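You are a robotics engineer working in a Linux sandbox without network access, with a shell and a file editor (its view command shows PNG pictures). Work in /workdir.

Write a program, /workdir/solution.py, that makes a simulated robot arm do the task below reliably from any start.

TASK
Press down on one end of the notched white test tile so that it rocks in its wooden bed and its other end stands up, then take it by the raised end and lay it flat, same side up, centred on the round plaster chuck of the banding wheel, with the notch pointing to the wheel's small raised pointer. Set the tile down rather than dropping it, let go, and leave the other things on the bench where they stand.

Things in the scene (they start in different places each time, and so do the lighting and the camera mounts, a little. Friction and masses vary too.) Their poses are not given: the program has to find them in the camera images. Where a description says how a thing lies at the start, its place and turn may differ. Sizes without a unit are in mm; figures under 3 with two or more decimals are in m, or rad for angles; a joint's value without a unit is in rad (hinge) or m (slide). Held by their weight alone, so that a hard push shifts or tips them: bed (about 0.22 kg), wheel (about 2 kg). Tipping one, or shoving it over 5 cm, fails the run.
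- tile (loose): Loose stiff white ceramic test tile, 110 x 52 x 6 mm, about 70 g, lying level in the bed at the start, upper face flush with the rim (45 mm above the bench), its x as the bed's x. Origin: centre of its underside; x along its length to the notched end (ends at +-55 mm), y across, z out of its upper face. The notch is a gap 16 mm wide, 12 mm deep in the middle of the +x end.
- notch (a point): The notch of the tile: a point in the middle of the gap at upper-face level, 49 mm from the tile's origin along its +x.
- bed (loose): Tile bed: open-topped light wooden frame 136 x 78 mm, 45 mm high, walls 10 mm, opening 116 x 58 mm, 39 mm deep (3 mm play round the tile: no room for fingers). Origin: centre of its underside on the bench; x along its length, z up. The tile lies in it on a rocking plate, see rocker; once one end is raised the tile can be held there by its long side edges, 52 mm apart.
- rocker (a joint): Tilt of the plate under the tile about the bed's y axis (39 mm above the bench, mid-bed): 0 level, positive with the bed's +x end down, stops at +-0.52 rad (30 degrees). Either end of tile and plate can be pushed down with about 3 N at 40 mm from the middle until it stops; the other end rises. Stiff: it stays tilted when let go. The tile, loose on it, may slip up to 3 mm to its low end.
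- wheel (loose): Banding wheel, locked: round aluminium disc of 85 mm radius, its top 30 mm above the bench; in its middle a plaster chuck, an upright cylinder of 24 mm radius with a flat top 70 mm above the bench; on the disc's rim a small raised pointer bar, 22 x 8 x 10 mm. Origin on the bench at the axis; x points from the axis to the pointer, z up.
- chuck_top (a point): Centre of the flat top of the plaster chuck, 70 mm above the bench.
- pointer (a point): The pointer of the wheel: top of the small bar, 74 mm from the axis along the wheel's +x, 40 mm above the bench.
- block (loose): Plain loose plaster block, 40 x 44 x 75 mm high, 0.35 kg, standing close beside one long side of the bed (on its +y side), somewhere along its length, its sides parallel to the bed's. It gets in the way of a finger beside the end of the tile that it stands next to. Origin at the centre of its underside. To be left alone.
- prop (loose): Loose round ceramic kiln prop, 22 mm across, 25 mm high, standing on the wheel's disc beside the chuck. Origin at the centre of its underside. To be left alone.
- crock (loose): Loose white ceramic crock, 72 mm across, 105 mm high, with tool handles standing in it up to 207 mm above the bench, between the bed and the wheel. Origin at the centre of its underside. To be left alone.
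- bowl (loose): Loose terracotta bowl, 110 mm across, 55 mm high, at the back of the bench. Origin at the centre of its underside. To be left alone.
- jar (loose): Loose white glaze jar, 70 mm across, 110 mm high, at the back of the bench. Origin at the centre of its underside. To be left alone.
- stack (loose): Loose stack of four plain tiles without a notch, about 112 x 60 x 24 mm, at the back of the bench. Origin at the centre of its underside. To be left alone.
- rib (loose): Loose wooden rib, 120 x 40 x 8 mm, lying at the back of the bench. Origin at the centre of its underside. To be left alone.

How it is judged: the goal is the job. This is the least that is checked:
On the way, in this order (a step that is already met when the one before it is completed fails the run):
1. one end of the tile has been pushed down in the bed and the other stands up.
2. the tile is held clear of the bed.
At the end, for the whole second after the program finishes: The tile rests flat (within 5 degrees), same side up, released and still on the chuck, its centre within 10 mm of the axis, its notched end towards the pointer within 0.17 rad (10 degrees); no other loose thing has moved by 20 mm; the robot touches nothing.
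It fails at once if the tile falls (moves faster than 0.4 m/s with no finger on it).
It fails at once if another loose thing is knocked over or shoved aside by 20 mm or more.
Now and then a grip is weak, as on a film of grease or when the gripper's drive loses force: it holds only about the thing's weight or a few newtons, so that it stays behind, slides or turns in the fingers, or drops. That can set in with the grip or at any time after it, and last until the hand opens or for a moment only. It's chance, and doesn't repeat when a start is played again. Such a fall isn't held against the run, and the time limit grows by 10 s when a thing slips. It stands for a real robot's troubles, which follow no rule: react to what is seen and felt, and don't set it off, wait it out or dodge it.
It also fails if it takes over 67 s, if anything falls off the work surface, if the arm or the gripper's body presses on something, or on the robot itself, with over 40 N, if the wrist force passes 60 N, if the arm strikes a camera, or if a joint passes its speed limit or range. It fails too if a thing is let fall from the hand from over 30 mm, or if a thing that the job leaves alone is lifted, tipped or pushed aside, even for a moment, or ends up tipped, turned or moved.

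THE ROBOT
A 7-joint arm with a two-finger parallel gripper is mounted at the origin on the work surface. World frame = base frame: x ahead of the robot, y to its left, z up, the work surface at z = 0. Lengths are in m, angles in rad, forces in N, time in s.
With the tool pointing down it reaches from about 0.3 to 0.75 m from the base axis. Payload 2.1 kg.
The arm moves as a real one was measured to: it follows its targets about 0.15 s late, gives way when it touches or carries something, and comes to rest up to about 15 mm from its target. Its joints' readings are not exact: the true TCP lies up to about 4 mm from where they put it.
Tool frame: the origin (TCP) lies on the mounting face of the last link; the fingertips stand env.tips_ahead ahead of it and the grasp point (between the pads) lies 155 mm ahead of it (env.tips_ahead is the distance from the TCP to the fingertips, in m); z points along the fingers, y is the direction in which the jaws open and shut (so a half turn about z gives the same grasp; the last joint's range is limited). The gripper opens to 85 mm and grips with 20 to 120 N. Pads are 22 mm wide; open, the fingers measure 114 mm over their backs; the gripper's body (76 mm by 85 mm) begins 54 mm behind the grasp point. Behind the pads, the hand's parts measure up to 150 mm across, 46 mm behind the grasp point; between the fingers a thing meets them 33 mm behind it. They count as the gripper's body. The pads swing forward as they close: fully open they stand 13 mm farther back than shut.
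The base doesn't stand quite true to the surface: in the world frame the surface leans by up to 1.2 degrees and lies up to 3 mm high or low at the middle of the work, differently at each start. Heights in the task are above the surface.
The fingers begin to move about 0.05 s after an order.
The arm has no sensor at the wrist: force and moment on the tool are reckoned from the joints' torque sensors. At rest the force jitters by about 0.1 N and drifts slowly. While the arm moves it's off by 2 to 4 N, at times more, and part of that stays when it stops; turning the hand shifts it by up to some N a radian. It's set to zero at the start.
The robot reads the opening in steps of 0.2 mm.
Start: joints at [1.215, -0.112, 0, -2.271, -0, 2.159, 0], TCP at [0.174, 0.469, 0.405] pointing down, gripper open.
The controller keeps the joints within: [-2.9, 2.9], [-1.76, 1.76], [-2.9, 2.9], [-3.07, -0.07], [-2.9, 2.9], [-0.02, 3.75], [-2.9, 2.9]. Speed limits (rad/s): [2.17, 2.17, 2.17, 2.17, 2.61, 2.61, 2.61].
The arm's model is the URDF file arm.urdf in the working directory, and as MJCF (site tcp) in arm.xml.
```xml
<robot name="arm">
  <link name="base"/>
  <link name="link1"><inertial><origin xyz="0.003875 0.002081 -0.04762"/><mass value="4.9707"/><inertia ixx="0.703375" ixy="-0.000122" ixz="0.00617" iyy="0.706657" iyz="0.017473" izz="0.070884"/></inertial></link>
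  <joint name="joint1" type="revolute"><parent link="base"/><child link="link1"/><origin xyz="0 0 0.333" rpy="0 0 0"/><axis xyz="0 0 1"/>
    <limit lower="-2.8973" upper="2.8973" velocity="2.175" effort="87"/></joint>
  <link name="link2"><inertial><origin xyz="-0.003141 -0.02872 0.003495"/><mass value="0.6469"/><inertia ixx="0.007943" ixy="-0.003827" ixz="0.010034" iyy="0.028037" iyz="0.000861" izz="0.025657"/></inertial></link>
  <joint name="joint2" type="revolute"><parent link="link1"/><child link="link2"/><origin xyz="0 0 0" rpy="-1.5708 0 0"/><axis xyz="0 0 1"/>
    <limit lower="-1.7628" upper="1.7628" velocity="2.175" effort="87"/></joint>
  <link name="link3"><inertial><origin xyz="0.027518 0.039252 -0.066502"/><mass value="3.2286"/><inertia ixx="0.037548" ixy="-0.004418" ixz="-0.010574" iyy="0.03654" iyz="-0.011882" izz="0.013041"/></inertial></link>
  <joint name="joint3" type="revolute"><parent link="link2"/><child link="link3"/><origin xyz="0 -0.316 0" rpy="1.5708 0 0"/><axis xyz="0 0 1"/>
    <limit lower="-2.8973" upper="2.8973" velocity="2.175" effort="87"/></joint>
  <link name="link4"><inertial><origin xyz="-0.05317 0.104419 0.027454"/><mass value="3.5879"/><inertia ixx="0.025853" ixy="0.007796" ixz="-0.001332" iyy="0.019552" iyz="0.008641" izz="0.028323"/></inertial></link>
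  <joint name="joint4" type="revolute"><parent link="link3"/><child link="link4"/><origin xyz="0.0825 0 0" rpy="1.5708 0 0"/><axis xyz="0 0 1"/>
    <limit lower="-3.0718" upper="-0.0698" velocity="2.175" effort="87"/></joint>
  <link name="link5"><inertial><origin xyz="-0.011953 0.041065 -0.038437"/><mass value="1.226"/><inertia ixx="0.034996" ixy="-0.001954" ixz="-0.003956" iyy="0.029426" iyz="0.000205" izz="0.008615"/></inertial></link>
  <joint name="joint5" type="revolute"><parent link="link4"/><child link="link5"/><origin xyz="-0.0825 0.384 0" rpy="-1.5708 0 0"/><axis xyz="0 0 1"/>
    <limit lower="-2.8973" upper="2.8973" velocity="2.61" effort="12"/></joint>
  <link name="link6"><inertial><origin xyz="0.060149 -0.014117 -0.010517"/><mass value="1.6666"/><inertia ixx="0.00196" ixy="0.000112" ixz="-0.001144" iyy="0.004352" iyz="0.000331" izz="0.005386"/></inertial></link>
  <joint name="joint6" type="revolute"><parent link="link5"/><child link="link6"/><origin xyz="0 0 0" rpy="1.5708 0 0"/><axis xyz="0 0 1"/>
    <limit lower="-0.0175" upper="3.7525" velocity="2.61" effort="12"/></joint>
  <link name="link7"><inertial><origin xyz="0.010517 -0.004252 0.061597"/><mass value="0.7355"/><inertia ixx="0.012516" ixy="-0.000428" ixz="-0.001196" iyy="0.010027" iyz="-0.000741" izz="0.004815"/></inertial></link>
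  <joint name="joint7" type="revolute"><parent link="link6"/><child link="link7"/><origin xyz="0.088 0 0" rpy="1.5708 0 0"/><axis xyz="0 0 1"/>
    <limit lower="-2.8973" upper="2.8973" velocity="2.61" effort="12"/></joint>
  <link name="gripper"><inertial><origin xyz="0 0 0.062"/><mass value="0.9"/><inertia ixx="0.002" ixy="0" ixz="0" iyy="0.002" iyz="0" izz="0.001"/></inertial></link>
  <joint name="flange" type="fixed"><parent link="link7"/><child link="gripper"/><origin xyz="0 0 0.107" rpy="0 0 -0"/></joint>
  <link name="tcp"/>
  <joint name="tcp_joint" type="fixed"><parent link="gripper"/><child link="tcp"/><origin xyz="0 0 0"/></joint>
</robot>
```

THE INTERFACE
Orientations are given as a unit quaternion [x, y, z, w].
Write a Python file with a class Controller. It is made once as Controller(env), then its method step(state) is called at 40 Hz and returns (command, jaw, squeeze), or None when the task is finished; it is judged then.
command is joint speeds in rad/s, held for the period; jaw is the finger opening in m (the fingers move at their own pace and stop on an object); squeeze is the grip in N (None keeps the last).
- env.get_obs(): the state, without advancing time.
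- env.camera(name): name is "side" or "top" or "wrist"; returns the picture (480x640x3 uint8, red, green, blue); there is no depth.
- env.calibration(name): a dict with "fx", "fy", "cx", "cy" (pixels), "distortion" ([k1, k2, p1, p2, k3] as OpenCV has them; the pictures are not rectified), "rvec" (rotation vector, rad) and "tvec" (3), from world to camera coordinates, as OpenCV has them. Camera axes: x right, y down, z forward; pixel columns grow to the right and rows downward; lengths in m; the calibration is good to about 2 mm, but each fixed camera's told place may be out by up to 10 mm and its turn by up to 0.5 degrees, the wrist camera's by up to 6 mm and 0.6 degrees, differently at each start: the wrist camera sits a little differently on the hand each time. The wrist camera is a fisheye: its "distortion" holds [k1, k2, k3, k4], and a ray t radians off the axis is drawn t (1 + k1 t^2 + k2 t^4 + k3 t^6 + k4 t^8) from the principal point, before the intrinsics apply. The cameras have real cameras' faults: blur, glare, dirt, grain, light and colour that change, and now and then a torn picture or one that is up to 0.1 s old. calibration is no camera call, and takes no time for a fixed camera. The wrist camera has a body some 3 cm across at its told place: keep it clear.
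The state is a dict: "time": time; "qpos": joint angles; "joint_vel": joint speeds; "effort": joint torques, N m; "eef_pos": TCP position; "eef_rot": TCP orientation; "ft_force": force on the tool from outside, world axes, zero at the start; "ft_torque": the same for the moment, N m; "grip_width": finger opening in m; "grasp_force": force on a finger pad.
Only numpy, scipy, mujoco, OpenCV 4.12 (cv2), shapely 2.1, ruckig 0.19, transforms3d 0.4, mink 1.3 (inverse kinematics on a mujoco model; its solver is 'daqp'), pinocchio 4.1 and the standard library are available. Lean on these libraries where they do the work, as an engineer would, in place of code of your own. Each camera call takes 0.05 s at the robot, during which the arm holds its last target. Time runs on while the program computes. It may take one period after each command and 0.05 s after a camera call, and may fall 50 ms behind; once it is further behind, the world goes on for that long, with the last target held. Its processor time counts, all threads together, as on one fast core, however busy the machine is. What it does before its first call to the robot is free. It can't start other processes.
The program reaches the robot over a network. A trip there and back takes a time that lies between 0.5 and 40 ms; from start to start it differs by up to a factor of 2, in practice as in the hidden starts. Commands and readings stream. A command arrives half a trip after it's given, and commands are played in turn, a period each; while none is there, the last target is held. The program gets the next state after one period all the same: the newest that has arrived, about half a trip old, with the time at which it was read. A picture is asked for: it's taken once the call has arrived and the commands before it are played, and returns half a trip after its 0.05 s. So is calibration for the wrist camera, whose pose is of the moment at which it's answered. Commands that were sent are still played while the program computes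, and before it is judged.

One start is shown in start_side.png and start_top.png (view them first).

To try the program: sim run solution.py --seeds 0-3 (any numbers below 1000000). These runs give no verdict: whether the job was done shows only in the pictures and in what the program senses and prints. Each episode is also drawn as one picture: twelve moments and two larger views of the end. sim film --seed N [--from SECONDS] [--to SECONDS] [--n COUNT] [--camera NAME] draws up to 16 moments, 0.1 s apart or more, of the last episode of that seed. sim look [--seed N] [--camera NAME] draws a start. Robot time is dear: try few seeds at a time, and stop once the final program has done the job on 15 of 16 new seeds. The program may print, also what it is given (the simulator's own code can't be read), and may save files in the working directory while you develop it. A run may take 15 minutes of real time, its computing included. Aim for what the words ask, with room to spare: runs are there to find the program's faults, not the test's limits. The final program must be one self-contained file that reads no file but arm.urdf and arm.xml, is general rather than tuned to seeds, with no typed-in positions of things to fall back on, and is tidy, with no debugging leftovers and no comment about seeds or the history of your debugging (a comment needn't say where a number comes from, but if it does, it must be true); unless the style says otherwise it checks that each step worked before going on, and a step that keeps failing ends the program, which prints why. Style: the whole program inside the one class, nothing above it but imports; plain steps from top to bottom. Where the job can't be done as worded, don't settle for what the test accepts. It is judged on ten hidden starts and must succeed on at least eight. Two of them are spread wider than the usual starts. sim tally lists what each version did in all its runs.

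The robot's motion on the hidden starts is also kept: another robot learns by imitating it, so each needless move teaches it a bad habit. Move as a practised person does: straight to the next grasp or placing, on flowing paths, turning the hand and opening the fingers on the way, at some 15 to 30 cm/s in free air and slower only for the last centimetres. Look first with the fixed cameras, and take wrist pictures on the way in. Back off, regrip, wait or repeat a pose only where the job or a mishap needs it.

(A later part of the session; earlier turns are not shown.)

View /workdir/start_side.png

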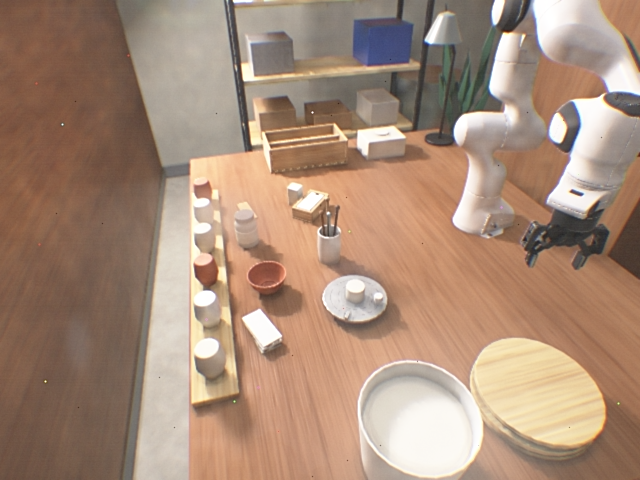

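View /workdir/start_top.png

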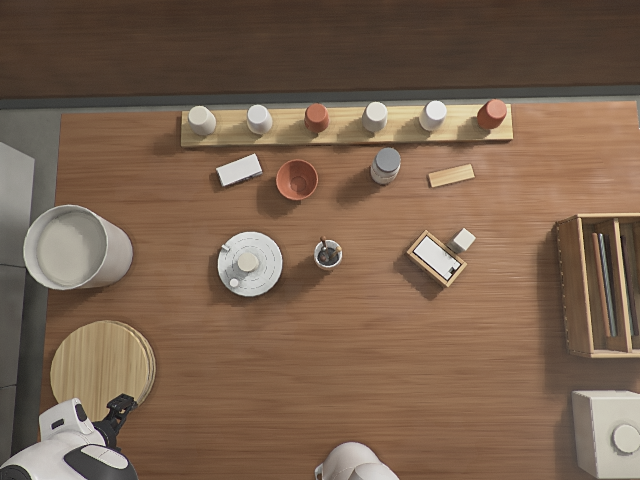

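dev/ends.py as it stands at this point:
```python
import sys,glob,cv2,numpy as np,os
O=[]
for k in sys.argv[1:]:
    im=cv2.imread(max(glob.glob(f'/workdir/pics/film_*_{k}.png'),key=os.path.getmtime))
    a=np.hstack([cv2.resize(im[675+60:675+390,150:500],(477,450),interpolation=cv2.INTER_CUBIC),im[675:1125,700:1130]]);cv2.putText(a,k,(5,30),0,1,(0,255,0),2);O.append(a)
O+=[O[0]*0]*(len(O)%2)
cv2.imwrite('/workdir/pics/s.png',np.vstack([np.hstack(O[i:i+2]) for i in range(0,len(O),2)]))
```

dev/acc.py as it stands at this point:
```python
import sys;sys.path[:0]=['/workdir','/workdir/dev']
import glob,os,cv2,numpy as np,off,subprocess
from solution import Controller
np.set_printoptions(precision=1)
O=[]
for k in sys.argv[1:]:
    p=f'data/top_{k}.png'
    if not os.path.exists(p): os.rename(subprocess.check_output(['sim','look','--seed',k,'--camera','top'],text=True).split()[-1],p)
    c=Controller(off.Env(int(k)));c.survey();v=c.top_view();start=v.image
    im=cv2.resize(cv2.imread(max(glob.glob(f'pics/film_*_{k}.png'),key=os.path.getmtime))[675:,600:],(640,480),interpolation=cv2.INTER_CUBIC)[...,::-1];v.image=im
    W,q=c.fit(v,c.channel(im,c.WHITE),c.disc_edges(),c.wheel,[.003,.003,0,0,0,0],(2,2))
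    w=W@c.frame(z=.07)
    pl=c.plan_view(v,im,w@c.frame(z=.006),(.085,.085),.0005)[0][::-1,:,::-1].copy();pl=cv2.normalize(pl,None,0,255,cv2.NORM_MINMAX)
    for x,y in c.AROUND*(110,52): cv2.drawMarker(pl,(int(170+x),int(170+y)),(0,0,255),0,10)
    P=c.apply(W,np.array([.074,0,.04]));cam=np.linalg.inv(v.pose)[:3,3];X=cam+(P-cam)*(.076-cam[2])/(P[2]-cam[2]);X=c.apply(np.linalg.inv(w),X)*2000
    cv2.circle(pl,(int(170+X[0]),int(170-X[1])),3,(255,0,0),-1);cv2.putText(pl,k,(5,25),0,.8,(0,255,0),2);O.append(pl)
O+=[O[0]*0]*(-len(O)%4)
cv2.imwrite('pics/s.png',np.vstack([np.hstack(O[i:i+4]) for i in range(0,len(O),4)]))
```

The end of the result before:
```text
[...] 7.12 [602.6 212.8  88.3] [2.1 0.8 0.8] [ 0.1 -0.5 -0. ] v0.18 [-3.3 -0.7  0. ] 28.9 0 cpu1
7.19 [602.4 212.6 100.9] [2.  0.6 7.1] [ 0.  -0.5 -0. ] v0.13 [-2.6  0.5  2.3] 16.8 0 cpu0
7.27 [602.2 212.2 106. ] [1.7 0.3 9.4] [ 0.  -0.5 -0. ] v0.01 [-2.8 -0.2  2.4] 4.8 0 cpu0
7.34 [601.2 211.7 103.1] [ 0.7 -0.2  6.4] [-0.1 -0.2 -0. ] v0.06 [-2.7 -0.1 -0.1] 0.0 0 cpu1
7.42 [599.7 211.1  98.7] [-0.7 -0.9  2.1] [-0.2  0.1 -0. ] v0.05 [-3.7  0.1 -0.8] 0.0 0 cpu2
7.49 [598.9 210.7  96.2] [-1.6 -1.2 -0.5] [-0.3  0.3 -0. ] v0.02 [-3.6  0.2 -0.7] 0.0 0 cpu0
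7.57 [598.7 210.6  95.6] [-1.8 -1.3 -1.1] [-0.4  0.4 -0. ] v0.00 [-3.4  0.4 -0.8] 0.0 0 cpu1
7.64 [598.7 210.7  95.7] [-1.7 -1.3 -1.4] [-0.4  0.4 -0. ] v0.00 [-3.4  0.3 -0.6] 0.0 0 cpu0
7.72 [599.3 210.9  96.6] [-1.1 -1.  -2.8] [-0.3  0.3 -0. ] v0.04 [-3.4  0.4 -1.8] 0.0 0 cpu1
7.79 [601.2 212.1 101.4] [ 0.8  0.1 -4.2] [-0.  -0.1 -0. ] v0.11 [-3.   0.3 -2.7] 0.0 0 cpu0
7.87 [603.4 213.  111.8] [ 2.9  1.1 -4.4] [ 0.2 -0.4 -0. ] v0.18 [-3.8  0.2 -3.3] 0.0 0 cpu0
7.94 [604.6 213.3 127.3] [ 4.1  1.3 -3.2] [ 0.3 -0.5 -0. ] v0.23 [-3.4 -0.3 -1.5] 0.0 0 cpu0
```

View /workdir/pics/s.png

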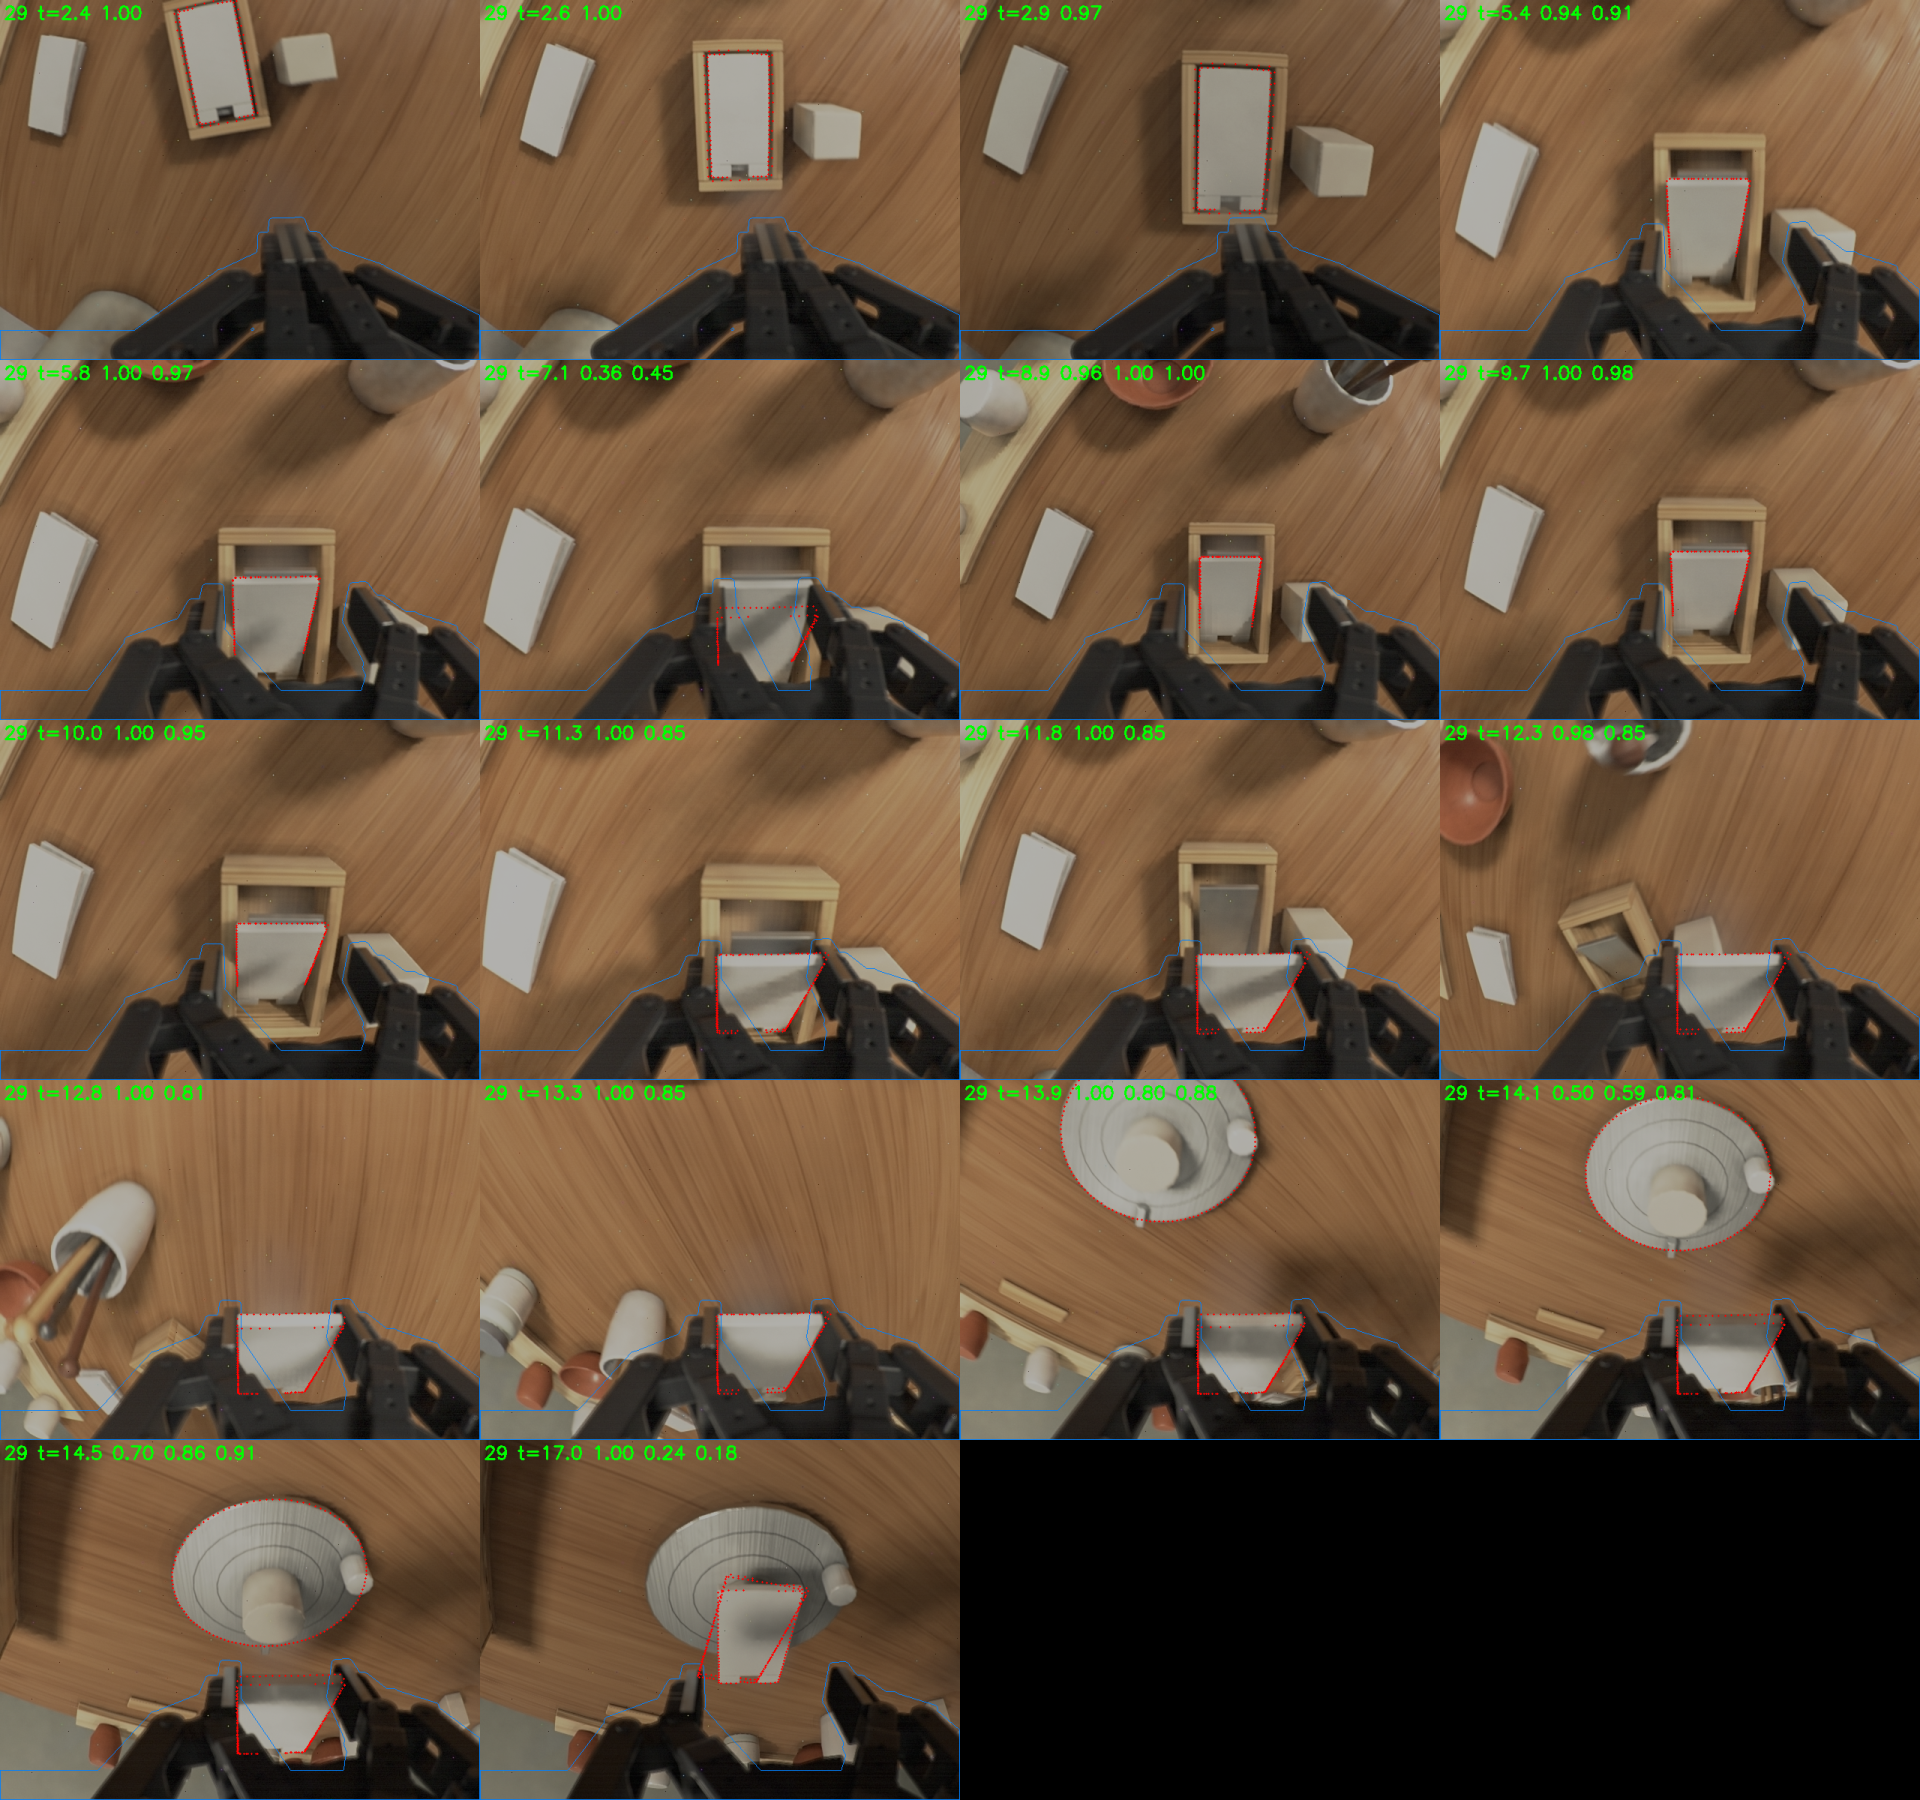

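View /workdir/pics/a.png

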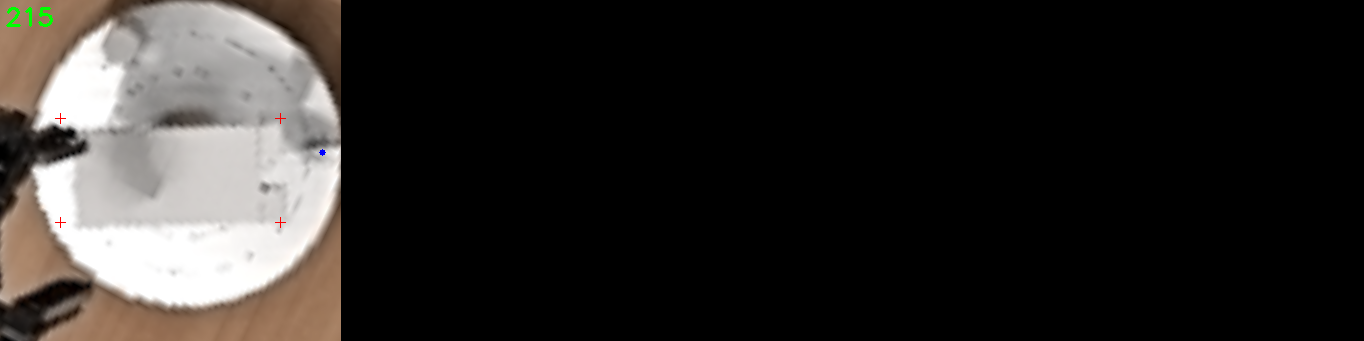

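```bash
cd /workdir && awk 'length>120{print FNR": "length}' solution.py; grep -n -i "seed\|debug\|todo" solution.py; md5sum solution.py; sim run solution.py --seeds 300-305 | grep -v drawn; python dev/ends.py 300 301 302 303 304 305; sim tally | tail -1
```

View /workdir/pics/s.png

```text
cbcee80da60cf23b0728d4be1e6ca27c  solution.py
seed 300: ran (16.07 s, 0.41 s of it while the program computed)
  peaks (forces smoothed over 0.04 s; joint_speed as a share of its limit): {'wrist_N': 15.56, 'joint_speed': 0.76}
seed 301: ran (14.78 s, 0.46 s of it while the program computed)
  peaks (forces smoothed over 0.04 s; joint_speed as a share of its limit): {'wrist_N': 18.9, 'joint_speed': 0.42}
seed 302: ran (18.72 s, 0.53 s of it while the program computed)
  peaks (forces smoothed over 0.04 s; joint_speed as a share of its limit): {'wrist_N': 13.78, 'joint_speed': 0.58}
  printed:
    8.4 s: the grip has given way
seed 303: ran (15.47 s, 0.42 s of it while the program computed)
  peaks (forces smoothed over 0.04 s; joint_speed as a share of its limit): {'wrist_N': 8.88, 'joint_speed': 0.7}
seed 304: ran (14.84 s, 0.38 s of it while the program computed)
  peaks (forces smoothed over 0.04 s; joint_speed as a share of its limit): {'wrist_N': 12.89, 'joint_speed': 0.8}
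seed 305: ran (15.02 s, 0.38 s of it while the program computed)
  peaks (forces smoothed over 0.04 s; joint_speed as a share of its limit): {'wrist_N': 13.97, 'joint_speed': 0.49}
6 run
version 21, solution.py as it stands: 6 runs, on seeds 300-305; peak wrist force 19 N, highest fall 0 mm, largest shift of a thing to be left alone 0 mm
```

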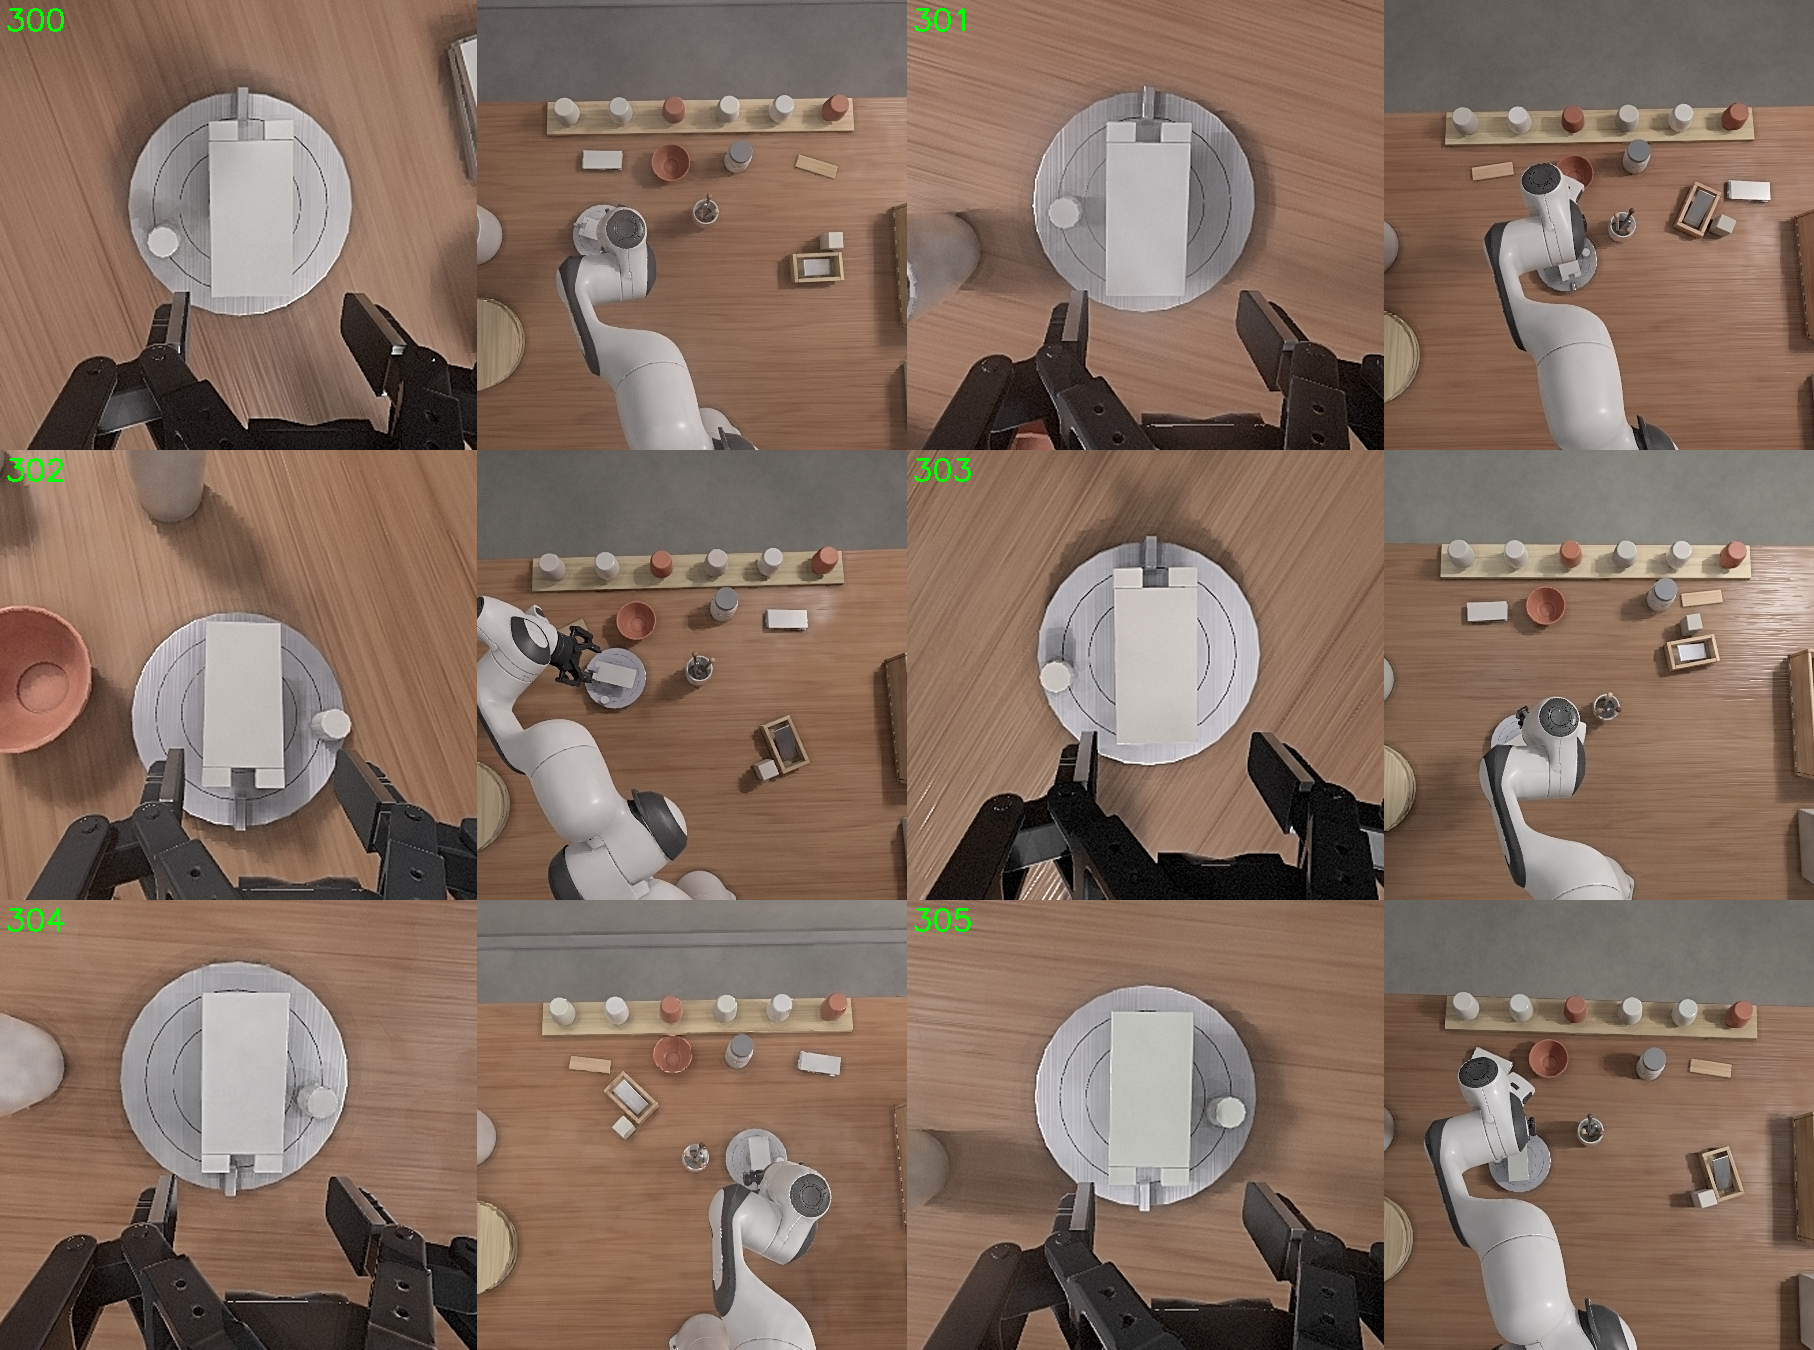

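```bash
cd /workdir && sim run solution.py --seeds 306-310 | grep -v drawn; python dev/ends.py 306 307 308 309 310; sim tally | tail -1
```

View /workdir/pics/s.png

```text
seed 306: ran (14.57 s, 0.42 s of it while the program computed)
  peaks (forces smoothed over 0.04 s; joint_speed as a share of its limit): {'wrist_N': 14.63, 'joint_speed': 0.45}
seed 307: ran (13.69 s, 0.39 s of it while the program computed)
  peaks (forces smoothed over 0.04 s; joint_speed as a share of its limit): {'wrist_N': 9.22, 'joint_speed': 0.63}
seed 308: ran (14.82 s, 0.42 s of it while the program computed)
  peaks (forces smoothed over 0.04 s; joint_speed as a share of its limit): {'wrist_N': 15.64, 'joint_speed': 0.37}
seed 309: ran (13.79 s, 0.44 s of it while the program computed)
  peaks (forces smoothed over 0.04 s; joint_speed as a share of its limit): {'wrist_N': 15.48, 'joint_speed': 0.47}
seed 310: ran (14.12 s, 0.38 s of it while the program computed)
  peaks (forces smoothed over 0.04 s; joint_speed as a share of its limit): {'wrist_N': 15.27, 'joint_speed': 0.48}
5 run
version 21, solution.py as it stands: 11 runs, on seeds 300-310; peak wrist force 19 N, highest fall 0 mm, largest shift of a thing to be left alone 0 mm
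```

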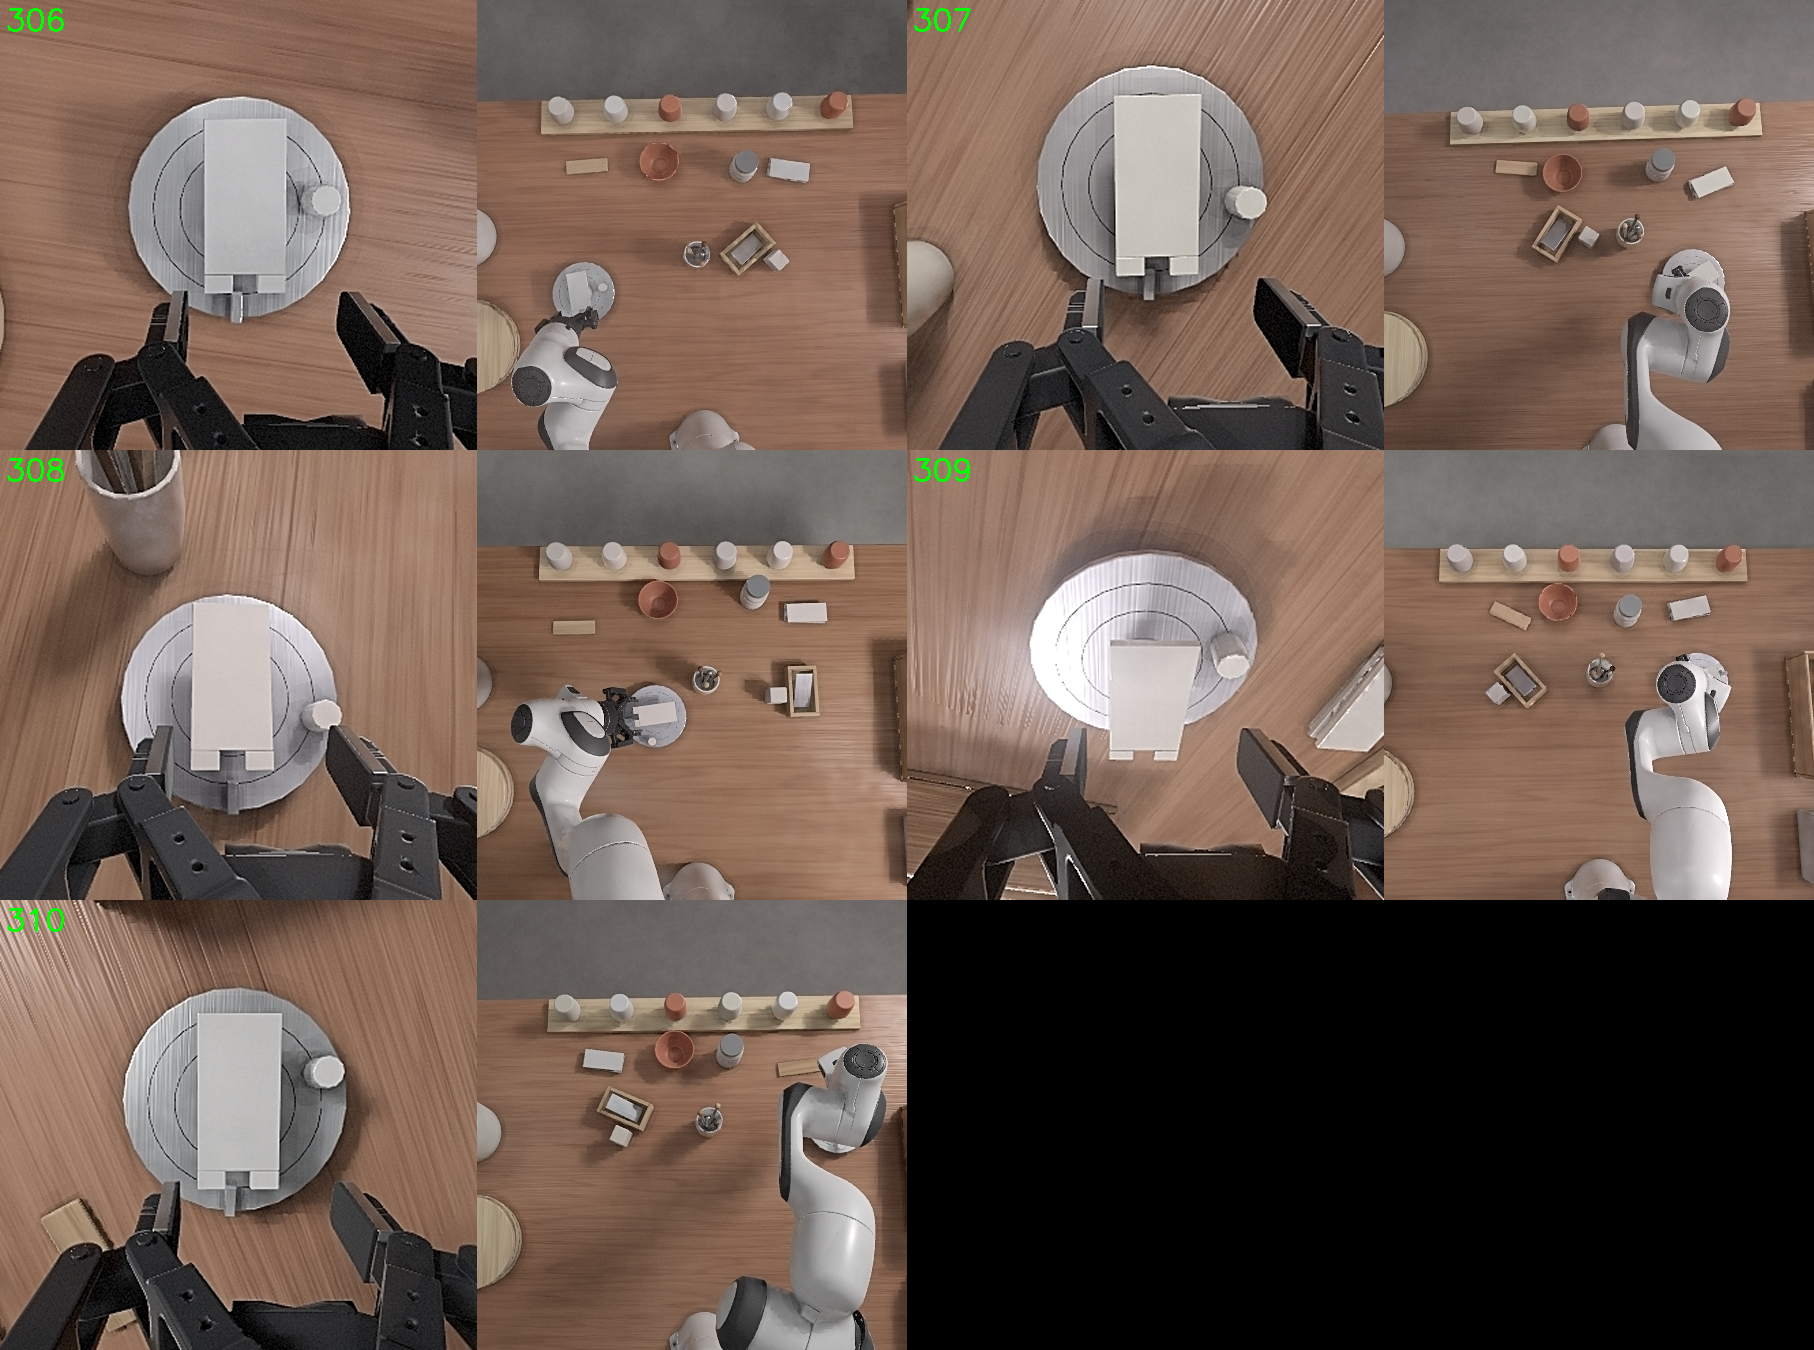

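```bash
cd /workdir && f=$(sim film --seed 309 --from 10 --to 12.6 --n 8 --camera wrist | sed 's/picture: //'); cp $f pics/a.png; sim run solution.py --seeds 311-315 | grep -v drawn; python dev/ends.py 311 312 313 314 315; sim tally | tail -1; md5sum solution.py
```

View /workdir/pics/a.png

View /workdir/pics/s.png

```text
seed 311: ran (13.84 s, 0.44 s of it while the program computed)
  peaks (forces smoothed over 0.04 s; joint_speed as a share of its limit): {'wrist_N': 19.24, 'joint_speed': 0.75}
seed 312: ran (13.65 s, 0.41 s of it while the program computed)
  peaks (forces smoothed over 0.04 s; joint_speed as a share of its limit): {'wrist_N': 17.99, 'joint_speed': 0.46}
seed 313: ran (22.05 s, 0.49 s of it while the program computed)
  peaks (forces smoothed over 0.04 s; joint_speed as a share of its limit): {'wrist_N': 14.61, 'joint_speed': 0.74}
  printed:
    11.2 s: the grip has given way
seed 314: ran (28.64 s, 0.74 s of it while the program computed)
  peaks (forces smoothed over 0.04 s; joint_speed as a share of its limit): {'wrist_N': 12.51, 'joint_speed': 0.54}
  printed:
    12.0 s: the tile has turned in the fingers
seed 315: ran (12.9 s, 0.37 s of it while the program computed)
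  peaks (forces smoothed over 0.04 s; joint_speed as a share of its limit): {'wrist_N': 15.16, 'joint_speed': 0.36}
5 run
version 21, solution.py as it stands: 16 runs, on seeds 300-315; peak wrist force 19 N, highest fall 1 mm, largest shift of a thing to be left alone 0 mm
cbcee80da60cf23b0728d4be1e6ca27c  solution.py
```

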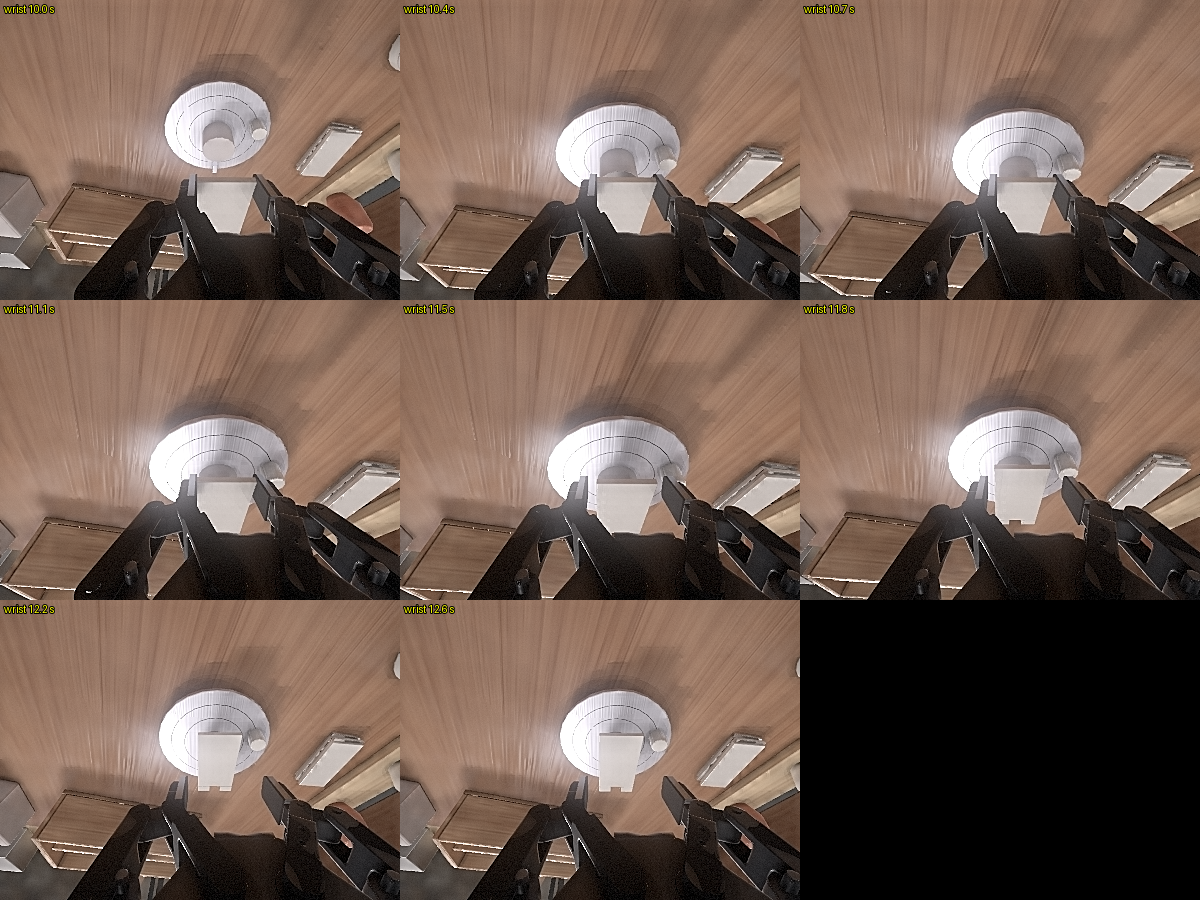

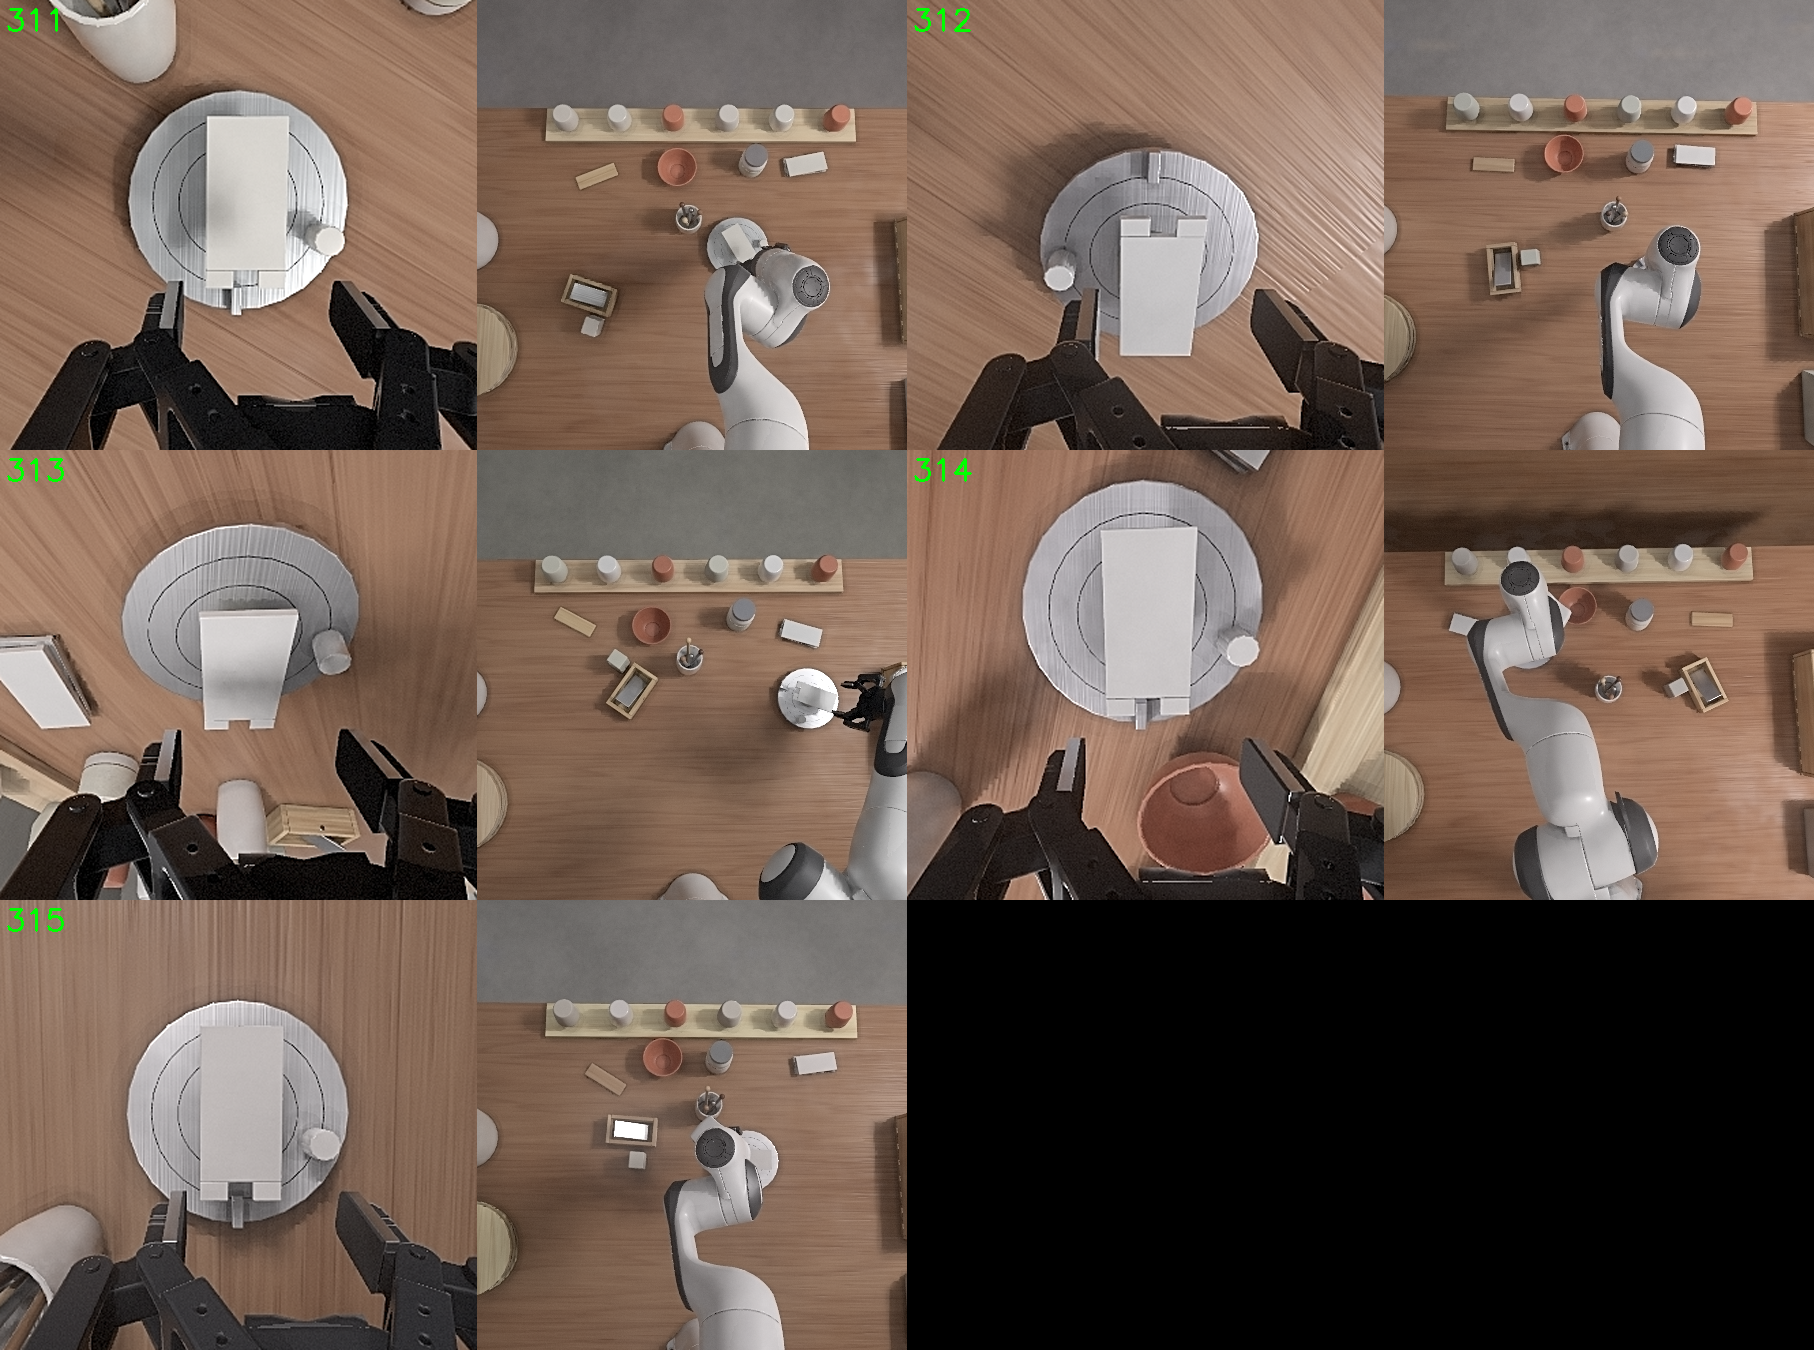

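```bash
cd /workdir && f=$(sim film --seed 314 --from 10.4 --to 21 --n 16 --camera wrist | sed 's/picture: //'); cp $f pics/a.png; python dev/acc.py 302 304 306 308 311 313 301 305; sim tally | tail -3
```

View /workdir/pics/a.png

View /workdir/pics/s.png

```text
version 19, dev/d.py: 1 runs, on seeds 214; peak wrist force 18 N, highest fall 0 mm, largest shift of a thing to be left alone 0 mm
version 20, dev/d.py: 1 runs, on seeds 215; peak wrist force 16 N, highest fall 1 mm, largest shift of a thing to be left alone 0 mm
version 21, solution.py as it stands: 16 runs, on seeds 300-315; peak wrist force 19 N, highest fall 1 mm, largest shift of a thing to be left alone 0 mm
```

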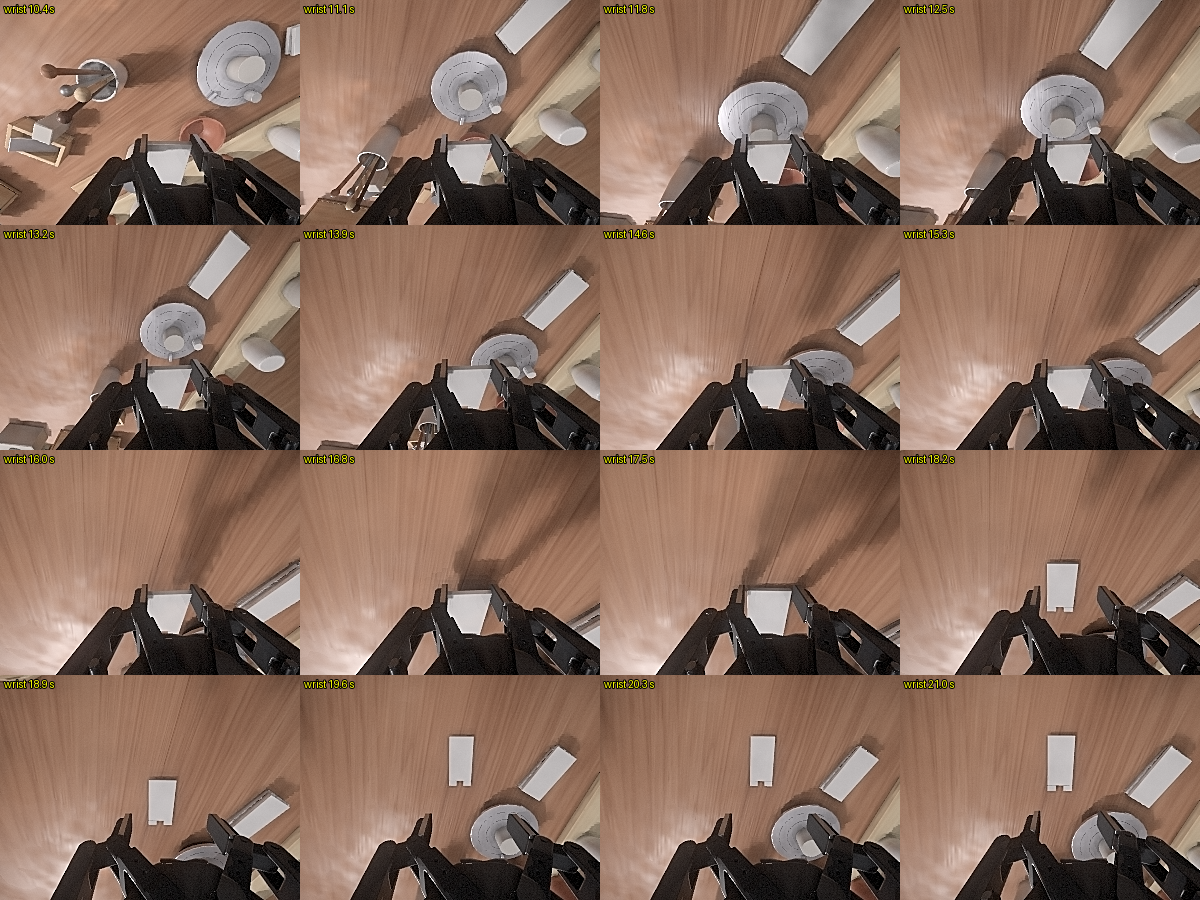

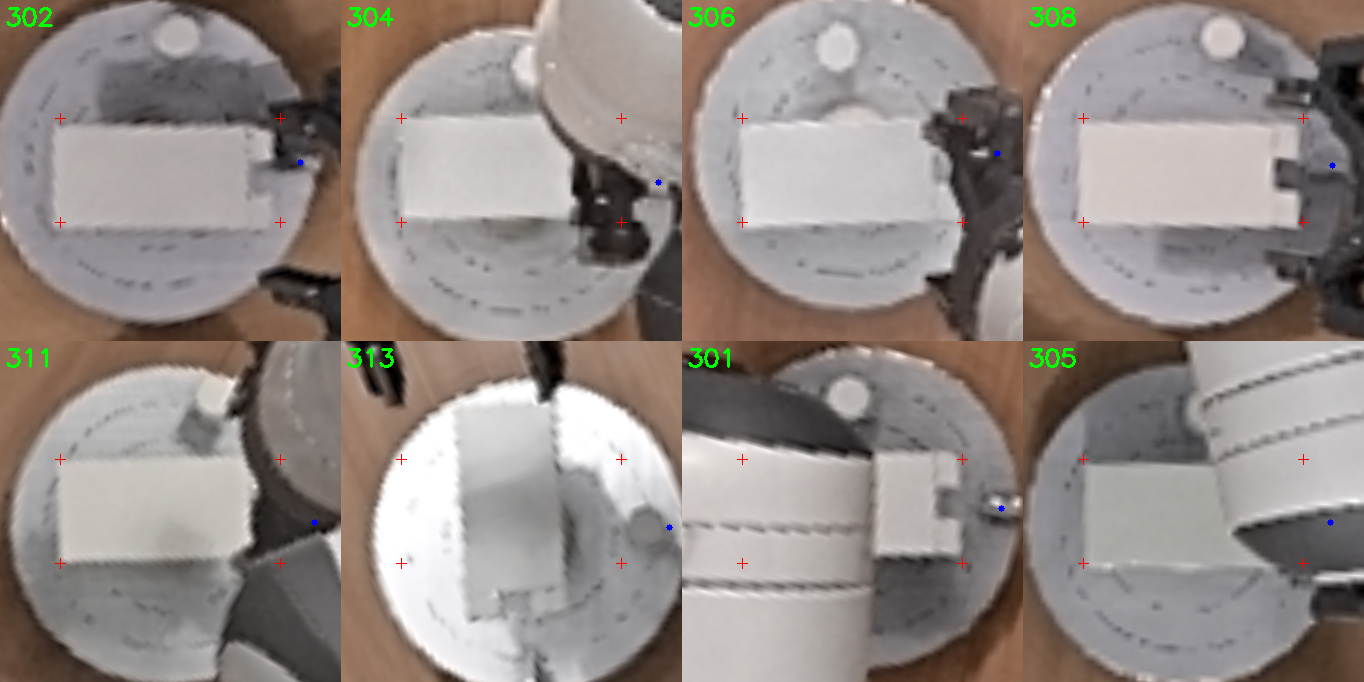

